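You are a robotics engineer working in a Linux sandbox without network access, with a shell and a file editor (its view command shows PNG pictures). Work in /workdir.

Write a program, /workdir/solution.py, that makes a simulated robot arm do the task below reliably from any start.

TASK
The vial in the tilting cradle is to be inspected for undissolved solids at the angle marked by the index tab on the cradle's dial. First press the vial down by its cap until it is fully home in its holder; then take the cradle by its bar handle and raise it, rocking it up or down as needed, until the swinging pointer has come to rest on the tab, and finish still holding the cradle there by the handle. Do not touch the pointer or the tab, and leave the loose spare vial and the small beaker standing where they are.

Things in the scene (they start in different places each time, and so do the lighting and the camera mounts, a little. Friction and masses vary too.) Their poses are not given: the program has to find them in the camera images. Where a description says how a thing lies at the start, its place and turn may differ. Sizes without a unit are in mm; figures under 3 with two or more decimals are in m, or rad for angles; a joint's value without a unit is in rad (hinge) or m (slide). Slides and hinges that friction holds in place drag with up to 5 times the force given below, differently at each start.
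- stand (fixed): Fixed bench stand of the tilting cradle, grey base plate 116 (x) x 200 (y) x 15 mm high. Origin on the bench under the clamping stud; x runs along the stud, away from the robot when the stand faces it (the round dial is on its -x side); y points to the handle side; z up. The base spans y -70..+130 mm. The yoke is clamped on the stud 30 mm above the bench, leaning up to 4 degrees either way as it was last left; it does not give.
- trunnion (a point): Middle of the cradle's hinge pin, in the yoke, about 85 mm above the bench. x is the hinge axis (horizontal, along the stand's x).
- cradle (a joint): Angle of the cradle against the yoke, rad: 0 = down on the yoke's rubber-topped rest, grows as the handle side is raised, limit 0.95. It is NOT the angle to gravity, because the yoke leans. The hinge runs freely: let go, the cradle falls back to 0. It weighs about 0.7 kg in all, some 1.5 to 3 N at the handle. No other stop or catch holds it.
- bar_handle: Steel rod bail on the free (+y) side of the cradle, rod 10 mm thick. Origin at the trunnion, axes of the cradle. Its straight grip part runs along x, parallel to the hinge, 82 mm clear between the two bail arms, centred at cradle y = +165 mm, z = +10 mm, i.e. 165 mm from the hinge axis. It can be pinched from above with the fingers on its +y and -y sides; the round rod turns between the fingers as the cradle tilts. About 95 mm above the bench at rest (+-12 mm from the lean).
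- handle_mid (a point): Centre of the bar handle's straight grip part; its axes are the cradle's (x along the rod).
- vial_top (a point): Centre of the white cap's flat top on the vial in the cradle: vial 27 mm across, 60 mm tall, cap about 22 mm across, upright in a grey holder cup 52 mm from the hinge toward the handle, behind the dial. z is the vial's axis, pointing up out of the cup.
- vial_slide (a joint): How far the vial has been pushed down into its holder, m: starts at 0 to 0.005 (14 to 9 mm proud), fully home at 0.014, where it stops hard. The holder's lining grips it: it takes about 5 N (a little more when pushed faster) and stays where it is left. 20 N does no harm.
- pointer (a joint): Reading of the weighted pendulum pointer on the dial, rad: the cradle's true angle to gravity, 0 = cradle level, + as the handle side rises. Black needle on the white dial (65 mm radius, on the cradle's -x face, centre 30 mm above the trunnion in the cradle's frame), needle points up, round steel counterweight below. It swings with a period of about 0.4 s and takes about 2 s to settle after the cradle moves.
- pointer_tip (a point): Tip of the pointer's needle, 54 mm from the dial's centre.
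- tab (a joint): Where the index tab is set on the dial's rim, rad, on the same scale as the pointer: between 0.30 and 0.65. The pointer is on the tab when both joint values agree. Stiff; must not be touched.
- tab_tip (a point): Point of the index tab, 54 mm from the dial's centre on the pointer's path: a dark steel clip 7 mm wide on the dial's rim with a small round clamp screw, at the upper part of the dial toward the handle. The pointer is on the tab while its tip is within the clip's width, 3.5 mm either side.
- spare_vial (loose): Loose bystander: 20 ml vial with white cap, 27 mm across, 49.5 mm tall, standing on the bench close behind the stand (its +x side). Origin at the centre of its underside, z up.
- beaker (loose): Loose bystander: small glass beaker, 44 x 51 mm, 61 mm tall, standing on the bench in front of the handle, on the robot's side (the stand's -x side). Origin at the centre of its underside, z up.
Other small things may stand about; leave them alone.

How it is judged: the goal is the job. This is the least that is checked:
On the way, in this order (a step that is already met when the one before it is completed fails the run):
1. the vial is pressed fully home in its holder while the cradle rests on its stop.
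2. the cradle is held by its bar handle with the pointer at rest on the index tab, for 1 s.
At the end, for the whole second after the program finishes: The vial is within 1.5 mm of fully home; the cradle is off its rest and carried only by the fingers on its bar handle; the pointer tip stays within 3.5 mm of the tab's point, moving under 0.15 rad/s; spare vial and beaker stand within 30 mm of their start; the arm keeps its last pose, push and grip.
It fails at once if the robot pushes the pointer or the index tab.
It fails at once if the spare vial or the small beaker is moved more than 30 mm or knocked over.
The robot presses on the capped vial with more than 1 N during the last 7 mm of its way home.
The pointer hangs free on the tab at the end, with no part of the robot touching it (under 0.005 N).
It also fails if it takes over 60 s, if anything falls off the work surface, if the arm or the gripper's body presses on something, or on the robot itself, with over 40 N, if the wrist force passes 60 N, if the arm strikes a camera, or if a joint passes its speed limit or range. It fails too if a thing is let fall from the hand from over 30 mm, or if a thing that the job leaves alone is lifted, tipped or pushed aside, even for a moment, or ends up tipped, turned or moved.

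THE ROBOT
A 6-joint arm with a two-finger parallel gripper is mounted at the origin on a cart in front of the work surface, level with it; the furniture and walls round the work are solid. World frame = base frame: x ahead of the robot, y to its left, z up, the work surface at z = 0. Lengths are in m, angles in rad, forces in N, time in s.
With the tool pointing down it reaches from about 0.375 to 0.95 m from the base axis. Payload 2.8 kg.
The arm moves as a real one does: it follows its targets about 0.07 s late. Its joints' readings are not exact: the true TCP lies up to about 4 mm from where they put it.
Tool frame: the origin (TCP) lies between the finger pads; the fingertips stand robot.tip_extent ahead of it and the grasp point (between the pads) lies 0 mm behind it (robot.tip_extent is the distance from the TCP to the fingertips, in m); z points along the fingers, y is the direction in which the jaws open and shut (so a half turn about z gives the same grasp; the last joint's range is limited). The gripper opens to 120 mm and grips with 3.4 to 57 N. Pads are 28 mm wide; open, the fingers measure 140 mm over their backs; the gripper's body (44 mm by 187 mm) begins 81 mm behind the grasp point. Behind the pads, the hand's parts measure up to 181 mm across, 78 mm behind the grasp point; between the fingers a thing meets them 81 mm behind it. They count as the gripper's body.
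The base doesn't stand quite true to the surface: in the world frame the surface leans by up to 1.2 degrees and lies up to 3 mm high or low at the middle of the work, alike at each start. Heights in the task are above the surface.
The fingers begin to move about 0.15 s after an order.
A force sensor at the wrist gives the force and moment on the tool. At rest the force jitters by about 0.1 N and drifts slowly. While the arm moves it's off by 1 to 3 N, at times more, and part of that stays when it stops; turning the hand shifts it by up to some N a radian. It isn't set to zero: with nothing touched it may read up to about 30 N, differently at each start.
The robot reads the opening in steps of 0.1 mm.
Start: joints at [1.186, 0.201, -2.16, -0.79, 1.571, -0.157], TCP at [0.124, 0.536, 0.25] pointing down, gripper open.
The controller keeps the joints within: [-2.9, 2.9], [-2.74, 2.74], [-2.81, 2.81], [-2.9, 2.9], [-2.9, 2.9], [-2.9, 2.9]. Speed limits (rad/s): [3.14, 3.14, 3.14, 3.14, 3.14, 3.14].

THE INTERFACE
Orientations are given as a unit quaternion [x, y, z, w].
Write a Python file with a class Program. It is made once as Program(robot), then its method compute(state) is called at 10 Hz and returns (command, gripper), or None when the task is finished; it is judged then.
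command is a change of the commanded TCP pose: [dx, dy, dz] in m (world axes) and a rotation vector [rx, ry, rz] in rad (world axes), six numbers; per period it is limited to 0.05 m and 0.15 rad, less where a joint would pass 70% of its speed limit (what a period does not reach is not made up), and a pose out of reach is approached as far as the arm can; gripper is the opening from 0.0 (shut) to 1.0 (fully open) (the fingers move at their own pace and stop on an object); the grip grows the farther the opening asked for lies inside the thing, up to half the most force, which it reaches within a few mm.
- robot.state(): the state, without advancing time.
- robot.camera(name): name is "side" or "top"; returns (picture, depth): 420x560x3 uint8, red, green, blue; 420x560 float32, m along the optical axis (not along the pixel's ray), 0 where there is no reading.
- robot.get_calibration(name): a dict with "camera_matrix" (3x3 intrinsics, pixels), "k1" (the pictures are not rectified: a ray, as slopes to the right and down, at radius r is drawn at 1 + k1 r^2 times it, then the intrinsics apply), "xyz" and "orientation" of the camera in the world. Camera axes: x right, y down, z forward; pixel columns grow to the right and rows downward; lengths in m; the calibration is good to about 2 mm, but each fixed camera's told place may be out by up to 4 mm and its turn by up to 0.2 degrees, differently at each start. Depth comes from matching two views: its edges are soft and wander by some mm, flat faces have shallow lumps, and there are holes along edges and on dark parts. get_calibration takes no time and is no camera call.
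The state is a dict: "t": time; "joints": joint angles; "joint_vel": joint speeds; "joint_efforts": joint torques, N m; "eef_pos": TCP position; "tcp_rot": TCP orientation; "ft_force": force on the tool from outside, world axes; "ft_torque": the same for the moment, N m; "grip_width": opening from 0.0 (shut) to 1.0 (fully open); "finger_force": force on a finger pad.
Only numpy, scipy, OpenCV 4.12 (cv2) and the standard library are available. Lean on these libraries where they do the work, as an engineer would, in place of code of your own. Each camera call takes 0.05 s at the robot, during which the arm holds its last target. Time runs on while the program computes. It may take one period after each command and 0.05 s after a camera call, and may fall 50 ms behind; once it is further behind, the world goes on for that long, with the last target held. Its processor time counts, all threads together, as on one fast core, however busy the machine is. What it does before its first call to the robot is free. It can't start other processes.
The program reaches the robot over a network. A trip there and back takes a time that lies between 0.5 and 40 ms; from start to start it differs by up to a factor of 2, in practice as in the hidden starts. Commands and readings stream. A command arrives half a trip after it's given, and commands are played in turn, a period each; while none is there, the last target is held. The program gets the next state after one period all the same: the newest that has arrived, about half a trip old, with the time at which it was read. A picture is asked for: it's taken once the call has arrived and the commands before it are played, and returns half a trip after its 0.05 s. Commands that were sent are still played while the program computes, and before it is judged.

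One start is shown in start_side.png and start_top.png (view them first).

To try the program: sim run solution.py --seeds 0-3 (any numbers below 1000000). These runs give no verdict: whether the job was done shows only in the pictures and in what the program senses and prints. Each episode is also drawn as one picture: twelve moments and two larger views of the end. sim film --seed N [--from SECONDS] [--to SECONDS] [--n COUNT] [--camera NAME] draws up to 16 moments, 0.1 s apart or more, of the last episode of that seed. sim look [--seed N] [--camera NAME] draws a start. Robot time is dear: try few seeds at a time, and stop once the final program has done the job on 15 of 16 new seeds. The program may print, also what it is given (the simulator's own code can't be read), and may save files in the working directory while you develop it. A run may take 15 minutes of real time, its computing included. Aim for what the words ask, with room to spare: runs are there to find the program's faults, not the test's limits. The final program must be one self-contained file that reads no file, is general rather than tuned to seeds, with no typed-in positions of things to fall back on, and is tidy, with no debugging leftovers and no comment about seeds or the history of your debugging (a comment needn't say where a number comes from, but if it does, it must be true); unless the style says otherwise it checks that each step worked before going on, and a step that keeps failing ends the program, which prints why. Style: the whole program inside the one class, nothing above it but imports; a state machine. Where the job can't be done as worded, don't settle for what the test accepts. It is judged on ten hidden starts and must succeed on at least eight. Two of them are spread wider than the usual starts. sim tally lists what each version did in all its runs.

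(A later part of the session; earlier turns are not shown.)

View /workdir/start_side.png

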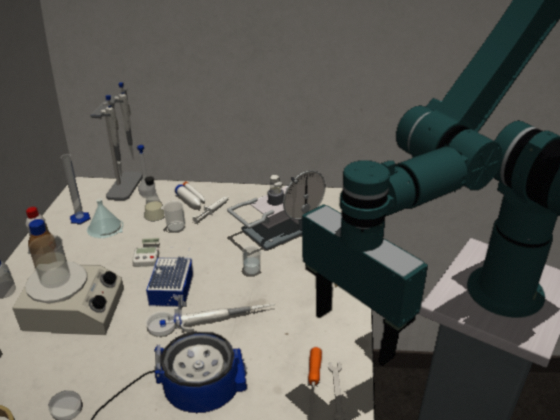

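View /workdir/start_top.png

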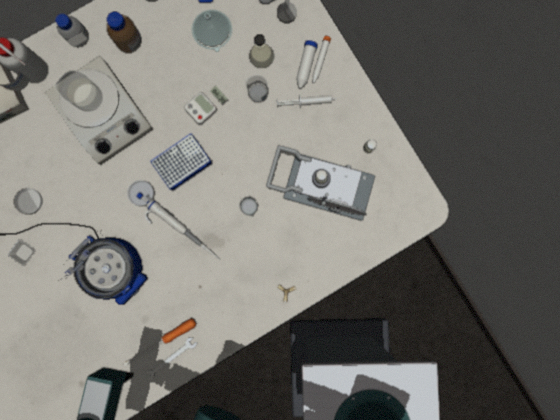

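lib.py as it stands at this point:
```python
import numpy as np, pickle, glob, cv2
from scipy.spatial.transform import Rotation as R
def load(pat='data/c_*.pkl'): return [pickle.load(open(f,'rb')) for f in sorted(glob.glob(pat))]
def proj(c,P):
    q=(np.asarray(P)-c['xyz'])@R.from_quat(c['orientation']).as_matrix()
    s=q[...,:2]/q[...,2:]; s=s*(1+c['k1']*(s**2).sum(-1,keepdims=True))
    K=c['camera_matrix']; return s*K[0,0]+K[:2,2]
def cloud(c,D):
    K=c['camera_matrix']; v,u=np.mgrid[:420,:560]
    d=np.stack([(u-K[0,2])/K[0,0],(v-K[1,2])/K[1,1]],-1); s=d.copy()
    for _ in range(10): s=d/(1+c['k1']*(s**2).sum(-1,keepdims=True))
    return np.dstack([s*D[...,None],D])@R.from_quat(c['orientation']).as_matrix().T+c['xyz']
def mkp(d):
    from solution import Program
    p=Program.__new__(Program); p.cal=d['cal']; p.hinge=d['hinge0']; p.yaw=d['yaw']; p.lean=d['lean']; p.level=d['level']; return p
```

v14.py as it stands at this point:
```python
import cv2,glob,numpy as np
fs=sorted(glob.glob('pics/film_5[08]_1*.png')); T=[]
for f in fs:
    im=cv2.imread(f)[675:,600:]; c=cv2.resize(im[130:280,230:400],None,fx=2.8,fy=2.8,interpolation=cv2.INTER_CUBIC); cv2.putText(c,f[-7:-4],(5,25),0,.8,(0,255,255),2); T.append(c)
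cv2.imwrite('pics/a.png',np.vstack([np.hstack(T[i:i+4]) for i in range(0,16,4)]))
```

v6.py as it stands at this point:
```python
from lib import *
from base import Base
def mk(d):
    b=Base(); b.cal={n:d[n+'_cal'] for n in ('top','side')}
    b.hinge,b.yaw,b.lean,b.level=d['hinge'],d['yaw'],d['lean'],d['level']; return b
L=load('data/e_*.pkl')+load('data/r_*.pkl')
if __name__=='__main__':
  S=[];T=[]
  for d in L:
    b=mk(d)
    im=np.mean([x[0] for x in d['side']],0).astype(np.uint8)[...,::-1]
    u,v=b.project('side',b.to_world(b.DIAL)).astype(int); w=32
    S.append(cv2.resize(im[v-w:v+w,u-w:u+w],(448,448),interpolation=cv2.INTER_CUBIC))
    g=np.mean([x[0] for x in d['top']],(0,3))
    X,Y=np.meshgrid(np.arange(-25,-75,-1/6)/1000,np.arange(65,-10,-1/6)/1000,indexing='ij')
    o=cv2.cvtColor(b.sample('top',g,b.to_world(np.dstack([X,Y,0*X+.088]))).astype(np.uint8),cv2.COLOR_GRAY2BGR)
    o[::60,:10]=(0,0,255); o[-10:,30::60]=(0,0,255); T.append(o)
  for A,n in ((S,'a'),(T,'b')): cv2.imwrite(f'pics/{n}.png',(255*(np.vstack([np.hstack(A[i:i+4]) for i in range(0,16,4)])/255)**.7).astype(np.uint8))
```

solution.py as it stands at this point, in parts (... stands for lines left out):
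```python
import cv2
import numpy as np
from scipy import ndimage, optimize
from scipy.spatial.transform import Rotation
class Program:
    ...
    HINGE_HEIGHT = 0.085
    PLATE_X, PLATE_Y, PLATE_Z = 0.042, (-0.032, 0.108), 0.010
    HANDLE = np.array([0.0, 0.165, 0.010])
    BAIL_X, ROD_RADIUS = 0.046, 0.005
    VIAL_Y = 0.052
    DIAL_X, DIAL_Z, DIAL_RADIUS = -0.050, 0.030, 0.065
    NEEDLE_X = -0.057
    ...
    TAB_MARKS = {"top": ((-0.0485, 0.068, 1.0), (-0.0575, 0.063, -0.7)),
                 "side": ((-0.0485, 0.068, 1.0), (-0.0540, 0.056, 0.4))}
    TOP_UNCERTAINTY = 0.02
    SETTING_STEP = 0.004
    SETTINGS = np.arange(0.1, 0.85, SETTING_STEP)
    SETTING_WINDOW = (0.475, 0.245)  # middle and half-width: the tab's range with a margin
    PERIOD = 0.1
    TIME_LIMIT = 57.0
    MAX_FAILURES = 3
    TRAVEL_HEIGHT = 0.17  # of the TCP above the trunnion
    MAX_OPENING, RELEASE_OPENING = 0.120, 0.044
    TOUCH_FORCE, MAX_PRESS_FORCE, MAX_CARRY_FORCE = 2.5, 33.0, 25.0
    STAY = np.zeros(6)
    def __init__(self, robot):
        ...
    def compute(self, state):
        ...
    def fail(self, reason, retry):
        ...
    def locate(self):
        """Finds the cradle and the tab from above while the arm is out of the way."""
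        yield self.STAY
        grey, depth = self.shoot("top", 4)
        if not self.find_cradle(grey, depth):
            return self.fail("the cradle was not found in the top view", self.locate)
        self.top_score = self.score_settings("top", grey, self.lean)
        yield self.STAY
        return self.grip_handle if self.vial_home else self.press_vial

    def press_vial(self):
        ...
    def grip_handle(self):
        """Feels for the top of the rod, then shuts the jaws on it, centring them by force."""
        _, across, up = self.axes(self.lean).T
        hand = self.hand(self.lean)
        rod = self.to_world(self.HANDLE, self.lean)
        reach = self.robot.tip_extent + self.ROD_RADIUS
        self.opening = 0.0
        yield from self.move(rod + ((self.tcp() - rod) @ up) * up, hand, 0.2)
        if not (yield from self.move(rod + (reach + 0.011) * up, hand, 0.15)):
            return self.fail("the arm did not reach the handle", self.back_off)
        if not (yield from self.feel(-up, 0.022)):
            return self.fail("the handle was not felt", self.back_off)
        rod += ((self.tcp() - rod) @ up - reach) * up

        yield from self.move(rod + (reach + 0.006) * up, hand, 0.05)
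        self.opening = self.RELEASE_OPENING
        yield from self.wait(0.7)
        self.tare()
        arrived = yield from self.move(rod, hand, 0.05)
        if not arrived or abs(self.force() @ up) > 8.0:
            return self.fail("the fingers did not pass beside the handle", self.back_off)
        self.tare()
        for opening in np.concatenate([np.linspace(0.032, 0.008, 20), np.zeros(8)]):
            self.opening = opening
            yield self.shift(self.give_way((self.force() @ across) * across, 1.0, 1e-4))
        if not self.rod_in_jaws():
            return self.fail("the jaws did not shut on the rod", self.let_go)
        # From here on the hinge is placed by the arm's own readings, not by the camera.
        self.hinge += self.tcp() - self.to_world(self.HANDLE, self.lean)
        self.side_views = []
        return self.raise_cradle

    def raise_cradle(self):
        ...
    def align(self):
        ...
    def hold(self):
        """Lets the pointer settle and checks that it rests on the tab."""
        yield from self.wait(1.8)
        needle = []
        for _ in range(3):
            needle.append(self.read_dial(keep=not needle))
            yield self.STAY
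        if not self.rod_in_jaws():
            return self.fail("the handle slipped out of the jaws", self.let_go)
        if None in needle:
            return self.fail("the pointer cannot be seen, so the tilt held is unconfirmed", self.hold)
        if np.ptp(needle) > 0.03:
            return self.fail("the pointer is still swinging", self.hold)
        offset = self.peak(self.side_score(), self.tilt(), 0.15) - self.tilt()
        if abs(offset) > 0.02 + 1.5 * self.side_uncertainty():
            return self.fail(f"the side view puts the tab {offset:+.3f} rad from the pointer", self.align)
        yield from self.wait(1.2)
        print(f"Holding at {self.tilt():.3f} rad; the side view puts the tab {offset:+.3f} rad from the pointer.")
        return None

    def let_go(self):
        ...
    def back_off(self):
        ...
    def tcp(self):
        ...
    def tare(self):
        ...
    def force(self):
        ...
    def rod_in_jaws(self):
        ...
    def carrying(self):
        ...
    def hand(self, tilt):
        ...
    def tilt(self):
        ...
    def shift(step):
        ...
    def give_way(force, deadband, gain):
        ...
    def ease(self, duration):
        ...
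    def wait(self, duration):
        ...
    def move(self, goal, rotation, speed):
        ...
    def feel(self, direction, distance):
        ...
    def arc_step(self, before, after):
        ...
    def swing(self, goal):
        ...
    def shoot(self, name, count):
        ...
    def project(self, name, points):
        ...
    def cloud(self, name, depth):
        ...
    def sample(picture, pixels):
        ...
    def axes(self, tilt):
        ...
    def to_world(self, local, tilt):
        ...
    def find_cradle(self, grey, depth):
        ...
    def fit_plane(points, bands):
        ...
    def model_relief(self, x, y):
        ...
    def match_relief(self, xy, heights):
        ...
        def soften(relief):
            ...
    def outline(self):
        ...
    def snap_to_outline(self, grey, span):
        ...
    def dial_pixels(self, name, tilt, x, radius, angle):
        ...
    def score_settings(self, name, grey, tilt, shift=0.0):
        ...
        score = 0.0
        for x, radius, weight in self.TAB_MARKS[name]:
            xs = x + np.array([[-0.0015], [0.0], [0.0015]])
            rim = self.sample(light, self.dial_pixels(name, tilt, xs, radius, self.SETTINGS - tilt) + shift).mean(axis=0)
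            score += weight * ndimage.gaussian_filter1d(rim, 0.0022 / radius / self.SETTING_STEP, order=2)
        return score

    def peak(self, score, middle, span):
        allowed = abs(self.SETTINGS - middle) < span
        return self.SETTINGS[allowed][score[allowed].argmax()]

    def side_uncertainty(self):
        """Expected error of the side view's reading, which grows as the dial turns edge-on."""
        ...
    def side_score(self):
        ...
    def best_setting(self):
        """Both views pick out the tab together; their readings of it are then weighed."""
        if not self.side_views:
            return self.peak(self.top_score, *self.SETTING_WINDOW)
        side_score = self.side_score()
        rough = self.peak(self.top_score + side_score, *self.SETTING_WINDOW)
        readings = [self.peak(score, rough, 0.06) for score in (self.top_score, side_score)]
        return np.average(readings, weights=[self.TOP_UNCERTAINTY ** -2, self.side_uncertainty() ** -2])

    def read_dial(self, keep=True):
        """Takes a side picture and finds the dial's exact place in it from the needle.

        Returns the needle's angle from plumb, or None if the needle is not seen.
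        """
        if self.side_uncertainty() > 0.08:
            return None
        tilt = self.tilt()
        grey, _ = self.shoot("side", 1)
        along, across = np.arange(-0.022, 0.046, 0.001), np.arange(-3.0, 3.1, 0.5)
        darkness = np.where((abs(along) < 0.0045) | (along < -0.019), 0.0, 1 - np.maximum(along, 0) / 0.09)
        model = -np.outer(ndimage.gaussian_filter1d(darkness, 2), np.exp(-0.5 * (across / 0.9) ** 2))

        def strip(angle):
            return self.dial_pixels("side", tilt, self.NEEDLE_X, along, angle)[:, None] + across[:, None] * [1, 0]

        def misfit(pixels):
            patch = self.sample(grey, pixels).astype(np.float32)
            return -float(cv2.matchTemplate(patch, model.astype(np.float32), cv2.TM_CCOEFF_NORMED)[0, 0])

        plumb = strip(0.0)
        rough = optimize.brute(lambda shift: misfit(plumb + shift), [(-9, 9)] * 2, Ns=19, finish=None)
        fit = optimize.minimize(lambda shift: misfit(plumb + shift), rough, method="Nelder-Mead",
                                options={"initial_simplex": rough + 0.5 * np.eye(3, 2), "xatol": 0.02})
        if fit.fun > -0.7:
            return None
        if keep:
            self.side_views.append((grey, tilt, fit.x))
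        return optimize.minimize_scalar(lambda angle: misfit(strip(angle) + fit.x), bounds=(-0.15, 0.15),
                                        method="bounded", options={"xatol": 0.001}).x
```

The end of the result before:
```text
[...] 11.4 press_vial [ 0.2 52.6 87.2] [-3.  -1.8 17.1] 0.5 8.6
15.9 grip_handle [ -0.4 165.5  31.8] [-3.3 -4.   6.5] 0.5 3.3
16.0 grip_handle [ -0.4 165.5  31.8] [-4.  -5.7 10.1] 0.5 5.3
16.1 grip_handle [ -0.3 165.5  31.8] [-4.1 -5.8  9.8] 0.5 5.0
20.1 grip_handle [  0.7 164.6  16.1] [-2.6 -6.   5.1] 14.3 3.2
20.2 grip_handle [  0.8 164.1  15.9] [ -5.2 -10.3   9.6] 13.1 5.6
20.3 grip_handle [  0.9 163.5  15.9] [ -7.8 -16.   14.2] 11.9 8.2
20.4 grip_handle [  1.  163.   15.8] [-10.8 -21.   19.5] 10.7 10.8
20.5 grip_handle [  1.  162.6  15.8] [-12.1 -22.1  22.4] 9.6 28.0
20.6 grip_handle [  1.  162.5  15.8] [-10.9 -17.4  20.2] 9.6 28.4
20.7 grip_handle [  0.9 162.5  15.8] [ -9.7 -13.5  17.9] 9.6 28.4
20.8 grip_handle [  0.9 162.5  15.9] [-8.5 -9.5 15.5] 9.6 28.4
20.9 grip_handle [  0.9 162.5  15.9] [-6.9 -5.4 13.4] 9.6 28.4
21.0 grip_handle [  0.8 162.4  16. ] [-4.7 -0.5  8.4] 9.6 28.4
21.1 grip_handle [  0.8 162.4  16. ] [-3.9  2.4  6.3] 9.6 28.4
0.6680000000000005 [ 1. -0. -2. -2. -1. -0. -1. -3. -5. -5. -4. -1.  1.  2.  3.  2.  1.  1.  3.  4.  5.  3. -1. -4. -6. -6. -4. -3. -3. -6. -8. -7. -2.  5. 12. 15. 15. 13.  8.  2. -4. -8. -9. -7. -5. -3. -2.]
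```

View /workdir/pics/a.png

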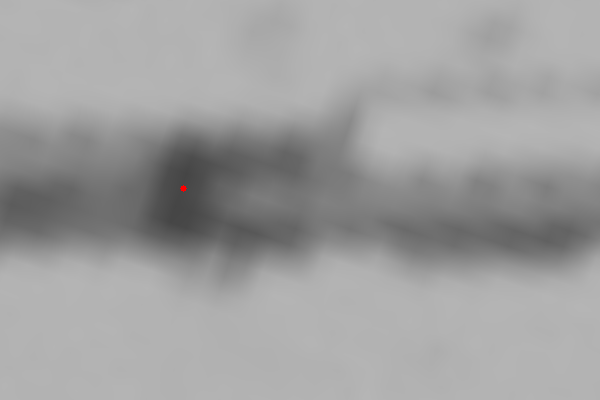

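```bash
cd /workdir; cat > v16.py <<'E'
from lib import *
from solution import Program
from scipy import ndimage as ni
S=[]
for d in load('data/[er]_*.pkl'):
    fr=d['top']; Ds=np.array([f[1] for f in fr]); S.append(({n:d[n+'_cal'] for n in('top','side')},np.mean([f[0] for f in fr],(0,3)),Ds.sum(0)/np.maximum((Ds>0).sum(0),1)))
for d in load('data/[fgh]_*.pkl'): S.append((d['cal'],*d['top']))
seen=set();out=[]
for cal,g,D in S:
    k=tuple(cal['top']['xyz'])
    if k in seen: continue
    seen.add(k)
    p=Program.__new__(Program); p.cal=cal; assert p.find_cradle(g,D)
    sc=p.score_settings('top',g,p.lean); s=p.peak(sc,.475,.245); W=abs(p.SETTINGS-.475)<.245
    v=(cal['top']['xyz']-p.hinge)@p.axes(0)
    idx=ni.distance_transform_edt(D==0,return_distances=False,return_indices=True); Df=D[tuple(idx)]
    px=p.dial_pixels('top',p.lean,np.linspace(-.058,-.046,7)[:,None],.066,p.SETTINGS-p.lean)
    ds=ni.gaussian_filter1d(p.sample(Df,px).mean(0),.004/.066/.004,order=2,mode='nearest')
    out.append((v[0],np.degrees(p.yaw),s,sc[W].max()*1e4,sc[W&(abs(p.SETTINGS-s)>.08)].max()*1e4,p.peak(ds,.475,.245)-s,ds[W].max()*1e6,p.lean))
np.set_printoptions(linewidth=220,suppress=True,precision=3); print(np.array(sorted(out)))
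E
python3 v16.py
```

```text
[[ -0.224 -49.242   0.368  39.608   0.589  -0.052  33.26    0.024]
 [ -0.204 -33.864   0.608  36.947   3.57   -0.016  25.586   0.04 ]
 [ -0.198 -35.461   0.56   43.418   2.244  -0.02   27.38   -0.049]
 [ -0.189 -12.827   0.464  32.632  -1.269  -0.008  27.501  -0.019]
 [ -0.185 -27.965   0.548  35.925   3.257  -0.02   29.806   0.004]
 [ -0.173 -47.985   0.424  32.238   0.077  -0.012  36.403   0.001]
 [ -0.146 -13.381   0.68   16.921   3.544  -0.02   28.465  -0.034]
 [ -0.138 -16.762   0.452  43.656  -0.012  -0.028  42.82    0.06 ]
 [ -0.137 -19.646   0.64   25.254   3.31   -0.024  46.654  -0.011]
 [ -0.132 -18.295   0.42   31.531   3.276  -0.032  50.914  -0.07 ]
 [ -0.119 -25.334   0.564  21.702   7.291  -0.04   45.966  -0.023]
 [ -0.115  -5.366   0.504  28.789   6.434   0.008  53.765   0.068]
 [ -0.114  14.413   0.592  39.331   9.585  -0.016  47.295   0.009]
 [ -0.114  -8.848   0.404  24.086   1.225  -0.036  52.027   0.039]
 [ -0.104  -7.033   0.456  35.576  -1.476   0.004  47.102  -0.064]
 [ -0.103 -32.245   0.38   40.852   0.613  -0.032  74.918  -0.014]
 [ -0.102  -9.314   0.468  28.175   3.029  -0.052  75.69   -0.025]
 [ -0.089 -15.81    0.432  30.313  -0.116  -0.016  55.913   0.013]
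 [ -0.089   0.57    0.544  26.135   2.034  -0.016  58.258   0.092]
 [ -0.083 -11.387   0.3    13.74    0.316   0.024  75.499  -0.017]
 [ -0.07  -18.273   0.632  14.022   9.038  -0.044  80.411   0.007]
 [ -0.068  14.236   0.32   46.221   2.25   -0.004  65.456   0.021]
 [ -0.06    0.051   0.504  33.533   8.48   -0.044  78.379   0.017]
 [ -0.037  20.245   0.668  15.764   4.806  -0.052  67.617   0.006]
 [ -0.026 -27.757   0.648  22.831   2.403   0.     64.806  -0.044]]
```

```bash
cd /workdir; python3 - <<'E'
s=open('solution.py').read()
def rep(a,b):
    global s
    assert s.count(a)==1,a
    s=s.replace(a,b)
def between(a,b,new):
    global s
    i=s.index(a); j=s.index(b,i); s=s[:i]+new+s[j:]
between("        for opening in np.concatenate","        if not self.rod_in_jaws():",'''        self.opening = 0.032
        for _ in range(70):
            sideways = self.force() @ across
            if abs(sideways) < 4.0:
                if self.opening == 0.0:
                    break
                self.opening = max(self.opening - (0.0015 if self.opening > 0.022 else 0.0008), 0.0)
            yield self.shift(self.give_way(sideways * across, 1.0, 1e-4))
        yield from self.wait(0.3)
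''')
rep('''grey, self.lean)
''','''grey, self.lean)
        self.bump_score = self.score_bump(depth)
''')
rep("    def peak(self",'''    def score_bump(self, depth):
        """The same from the tab's bump in the top depth picture: coarse, but blind to shadows."""
        nearest = ndimage.distance_transform_edt(depth == 0, return_distances=False, return_indices=True)
        xs = np.linspace(-0.058, -0.046, 7)[:, None]
        pixels = self.dial_pixels("top", self.lean, xs, self.DIAL_RADIUS, self.SETTINGS - self.lean)
        rim = self.sample(depth[tuple(nearest)], pixels).mean(axis=0)
        return 25.0 * ndimage.gaussian_filter1d(rim, 0.06 / self.SETTING_STEP, order=2, mode="nearest")

    def peak(self''')
between('        """Both views pick','    def read_dial','''        """All scores pick out the tab together; the two views' readings of it are then weighed."""
        scores, weights = [self.top_score], [self.TOP_UNCERTAINTY ** -2]
        if self.side_views:
            scores.append(self.side_score())
            weights.append(self.side_uncertainty() ** -2)
        rough = self.peak(sum(scores) + self.bump_score, *self.SETTING_WINDOW)
        return np.average([self.peak(score, rough, 0.06) for score in scores], weights=weights)

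''')
rep("""        if None in needle:
            return self.fail("the pointer cannot be seen, so the tilt held is unconfirmed", self.hold)
""","""        if None in needle and self.side_uncertainty() > 0.035:
            yield from self.wait(1.2)
            print(f"Holding at {self.tilt():.3f} rad, unconfirmed: the dial does not face the side camera.")
            return None
        if None in needle:
            return self.fail("the pointer cannot be seen, so the tilt held is unconfirmed", self.hold)
""")
open('solution.py','w').write(s)
E
sim run solution.py --seeds 102-102; sim run solution.py --seeds 20-20
```

```text
seed 102: ran (36.3 s, 0.75 s of it while the program computed)
  peaks (forces smoothed over 0.04 s; joint_speed as a share of its limit): {'wrist_N': 24.26, 'joint_speed': 0.18}
  printed:
    Vial home after 9.8 mm; drag 12 N, seated with 23 N.
    Holding at 0.431 rad; the side view puts the tab +0.005 rad from the pointer.
seed 102 drawn, picture: /workdir/pics/film_61_102.png
1 run
seed 20: ran (34.36 s, 0.74 s of it while the program computed)
  peaks (forces smoothed over 0.04 s; joint_speed as a share of its limit): {'wrist_N': 17.11, 'joint_speed': 0.19}
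  printed:
    Vial home after 13.6 mm; drag 6 N, seated with 15 N.
    Holding at 0.322 rad; the side view puts the tab +0.014 rad from the pointer.
seed 20 drawn, picture: /workdir/pics/film_62_20.png
1 run
```

```bash
cd /workdir; (sim run solution.py --seeds 200-207; sim run solution.py --seeds 208-215) | grep -v -e printed: -e drawn | sed 's/(forces smoothed.*limit)//'; cat > v14.py <<'E'
import cv2,glob,numpy as np
fs=sorted(glob.glob('pics/film_*_2[01][0-9].png'),key=lambda f:f[-7:]); T=[];U=[]
for f in fs:
    im=cv2.imread(f)[675:,600:]; c=cv2.resize(im[130:290,230:400],None,fx=2.8,fy=2.8,interpolation=cv2.INTER_CUBIC); cv2.putText(c,f[-7:-4],(5,25),0,.8,(0,255,255),2); T.append(c)
    c=cv2.imread(f)[675:,:600][20:380,130:560].copy(); cv2.putText(c,f[-7:-4],(5,25),0,.8,(0,0,255),2); U.append(c)
for A,n in((T,'a'),(U,'b')): cv2.imwrite(f'pics/{n}.png',np.vstack([np.hstack(A[i:i+4]) for i in range(0,16,4)]))
E
python3 v14.py
```

View /workdir/pics/a.png

View /workdir/pics/b.png

```text
seed 200: ran (34.46 s, 0.72 s of it while the program computed)
  peaks : {'wrist_N': 17.64, 'joint_speed': 0.17}
    Vial home after 11.3 mm; drag 6 N, seated with 16 N.
    Holding at 0.525 rad; the side view puts the tab -0.001 rad from the pointer.
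seed 201: ran (35.42 s, 0.78 s of it while the program computed)
  peaks : {'wrist_N': 23.15, 'joint_speed': 0.18}
    Vial home after 13.4 mm; drag 12 N, seated with 21 N.
    Holding at 0.503 rad; the side view puts the tab +0.025 rad from the pointer.
seed 202: ran (36.54 s, 0.76 s of it while the program computed)
  peaks : {'wrist_N': 20.23, 'joint_speed': 0.18}
    Vial home after 11.3 mm; drag 9 N, seated with 19 N.
    Holding at 0.451 rad; the side view puts the tab -0.007 rad from the pointer.
seed 203: ran (35.76 s, 0.82 s of it while the program computed)
  peaks : {'wrist_N': 18.6, 'joint_speed': 0.17}
    Vial home after 11.0 mm; drag 9 N, seated with 16 N.
    Holding at 0.623 rad; the side view puts the tab -0.007 rad from the pointer.
seed 204: ran (51.21 s, 0.56 s of it while the program computed)
  peaks : {'wrist_N': 36.01, 'joint_speed': 0.18}
    Vial home after 13.8 mm; drag 12 N, seated with 20 N.
    Trying again: the fingers did not pass beside the handle.
    Trying again: the fingers did not pass beside the handle.
    Giving up: the fingers did not pass beside the handle.
seed 205: ran (32.9 s, 0.72 s of it while the program computed)
  peaks : {'wrist_N': 19.08, 'joint_speed': 0.18}
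    Vial home after 11.8 mm; drag 7 N, seated with 17 N.
    Holding at 0.349 rad; the side view puts the tab +0.003 rad from the pointer.
seed 206: ran (34.64 s, 0.76 s of it while the program computed)
  peaks : {'wrist_N': 22.86, 'joint_speed': 0.19}
    Vial home after 9.9 mm; drag 12 N, seated with 21 N.
    Holding at 0.345 rad; the side view puts the tab +0.003 rad from the pointer.
seed 207: ran (34.72 s, 0.78 s of it while the program computed)
  peaks : {'wrist_N': 23.96, 'joint_speed': 0.19}
    Vial home after 10.0 mm; drag 12 N, seated with 22 N.
    Holding at 0.454 rad; the side view puts the tab +0.006 rad from the pointer.
8 run
seed 208: ran (34.32 s, 0.77 s of it while the program computed)
  peaks : {'wrist_N': 22.08, 'joint_speed': 0.17}
    Vial home after 9.9 mm; drag 12 N, seated with 20 N.
    Holding at 0.572 rad; the side view puts the tab -0.000 rad from the pointer.
seed 209: ran (36.73 s, 0.78 s of it while the program computed)
  peaks : {'wrist_N': 21.88, 'joint_speed': 0.17}
    Vial home after 10.4 mm; drag 12 N, seated with 20 N.
    Holding at 0.570 rad; the side view puts the tab -0.006 rad from the pointer.
seed 210: ran (35.11 s, 0.77 s of it while the program computed)
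  peaks : {'wrist_N': 20.42, 'joint_speed': 0.18}
    Vial home after 12.1 mm; drag 9 N, seated with 18 N.
    Holding at 0.492 rad; the side view puts the tab -0.004 rad from the pointer.
seed 211: ran (33.93 s, 0.78 s of it while the program computed)
  peaks : {'wrist_N': 17.43, 'joint_speed': 0.17}
    Vial home after 9.4 mm; drag 7 N, seated with 16 N.
    Holding at 0.661 rad; the side view puts the tab -0.013 rad from the pointer.
seed 212: ran (32.17 s, 0.75 s of it while the program computed)
  peaks : {'wrist_N': 22.9, 'joint_speed': 0.18}
    Vial home after 9.2 mm; drag 12 N, seated with 21 N.
    Holding at 0.386 rad; the side view puts the tab +0.034 rad from the pointer.
seed 213: ran (37.66 s, 0.72 s of it while the program computed)
  peaks : {'wrist_N': 21.46, 'joint_speed': 0.16}
    Vial home after 9.9 mm; drag 12 N, seated with 20 N.
    Holding at 0.577 rad; the side view puts the tab +0.003 rad from the pointer.
seed 214: ran (35.71 s, 0.71 s of it while the program computed)
  peaks : {'wrist_N': 16.85, 'joint_speed': 0.17}
    Vial home after 9.4 mm; drag 5 N, seated with 14 N.
    Holding at 0.637 rad; the side view puts the tab -0.001 rad from the pointer.
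seed 215: ran (32.49 s, 0.74 s of it while the program computed)
  peaks : {'wrist_N': 21.8, 'joint_speed': 0.17}
    Vial home after 11.8 mm; drag 12 N, seated with 20 N.
    Holding at 0.319 rad; the side view puts the tab +0.000 rad from the pointer.
8 run
```

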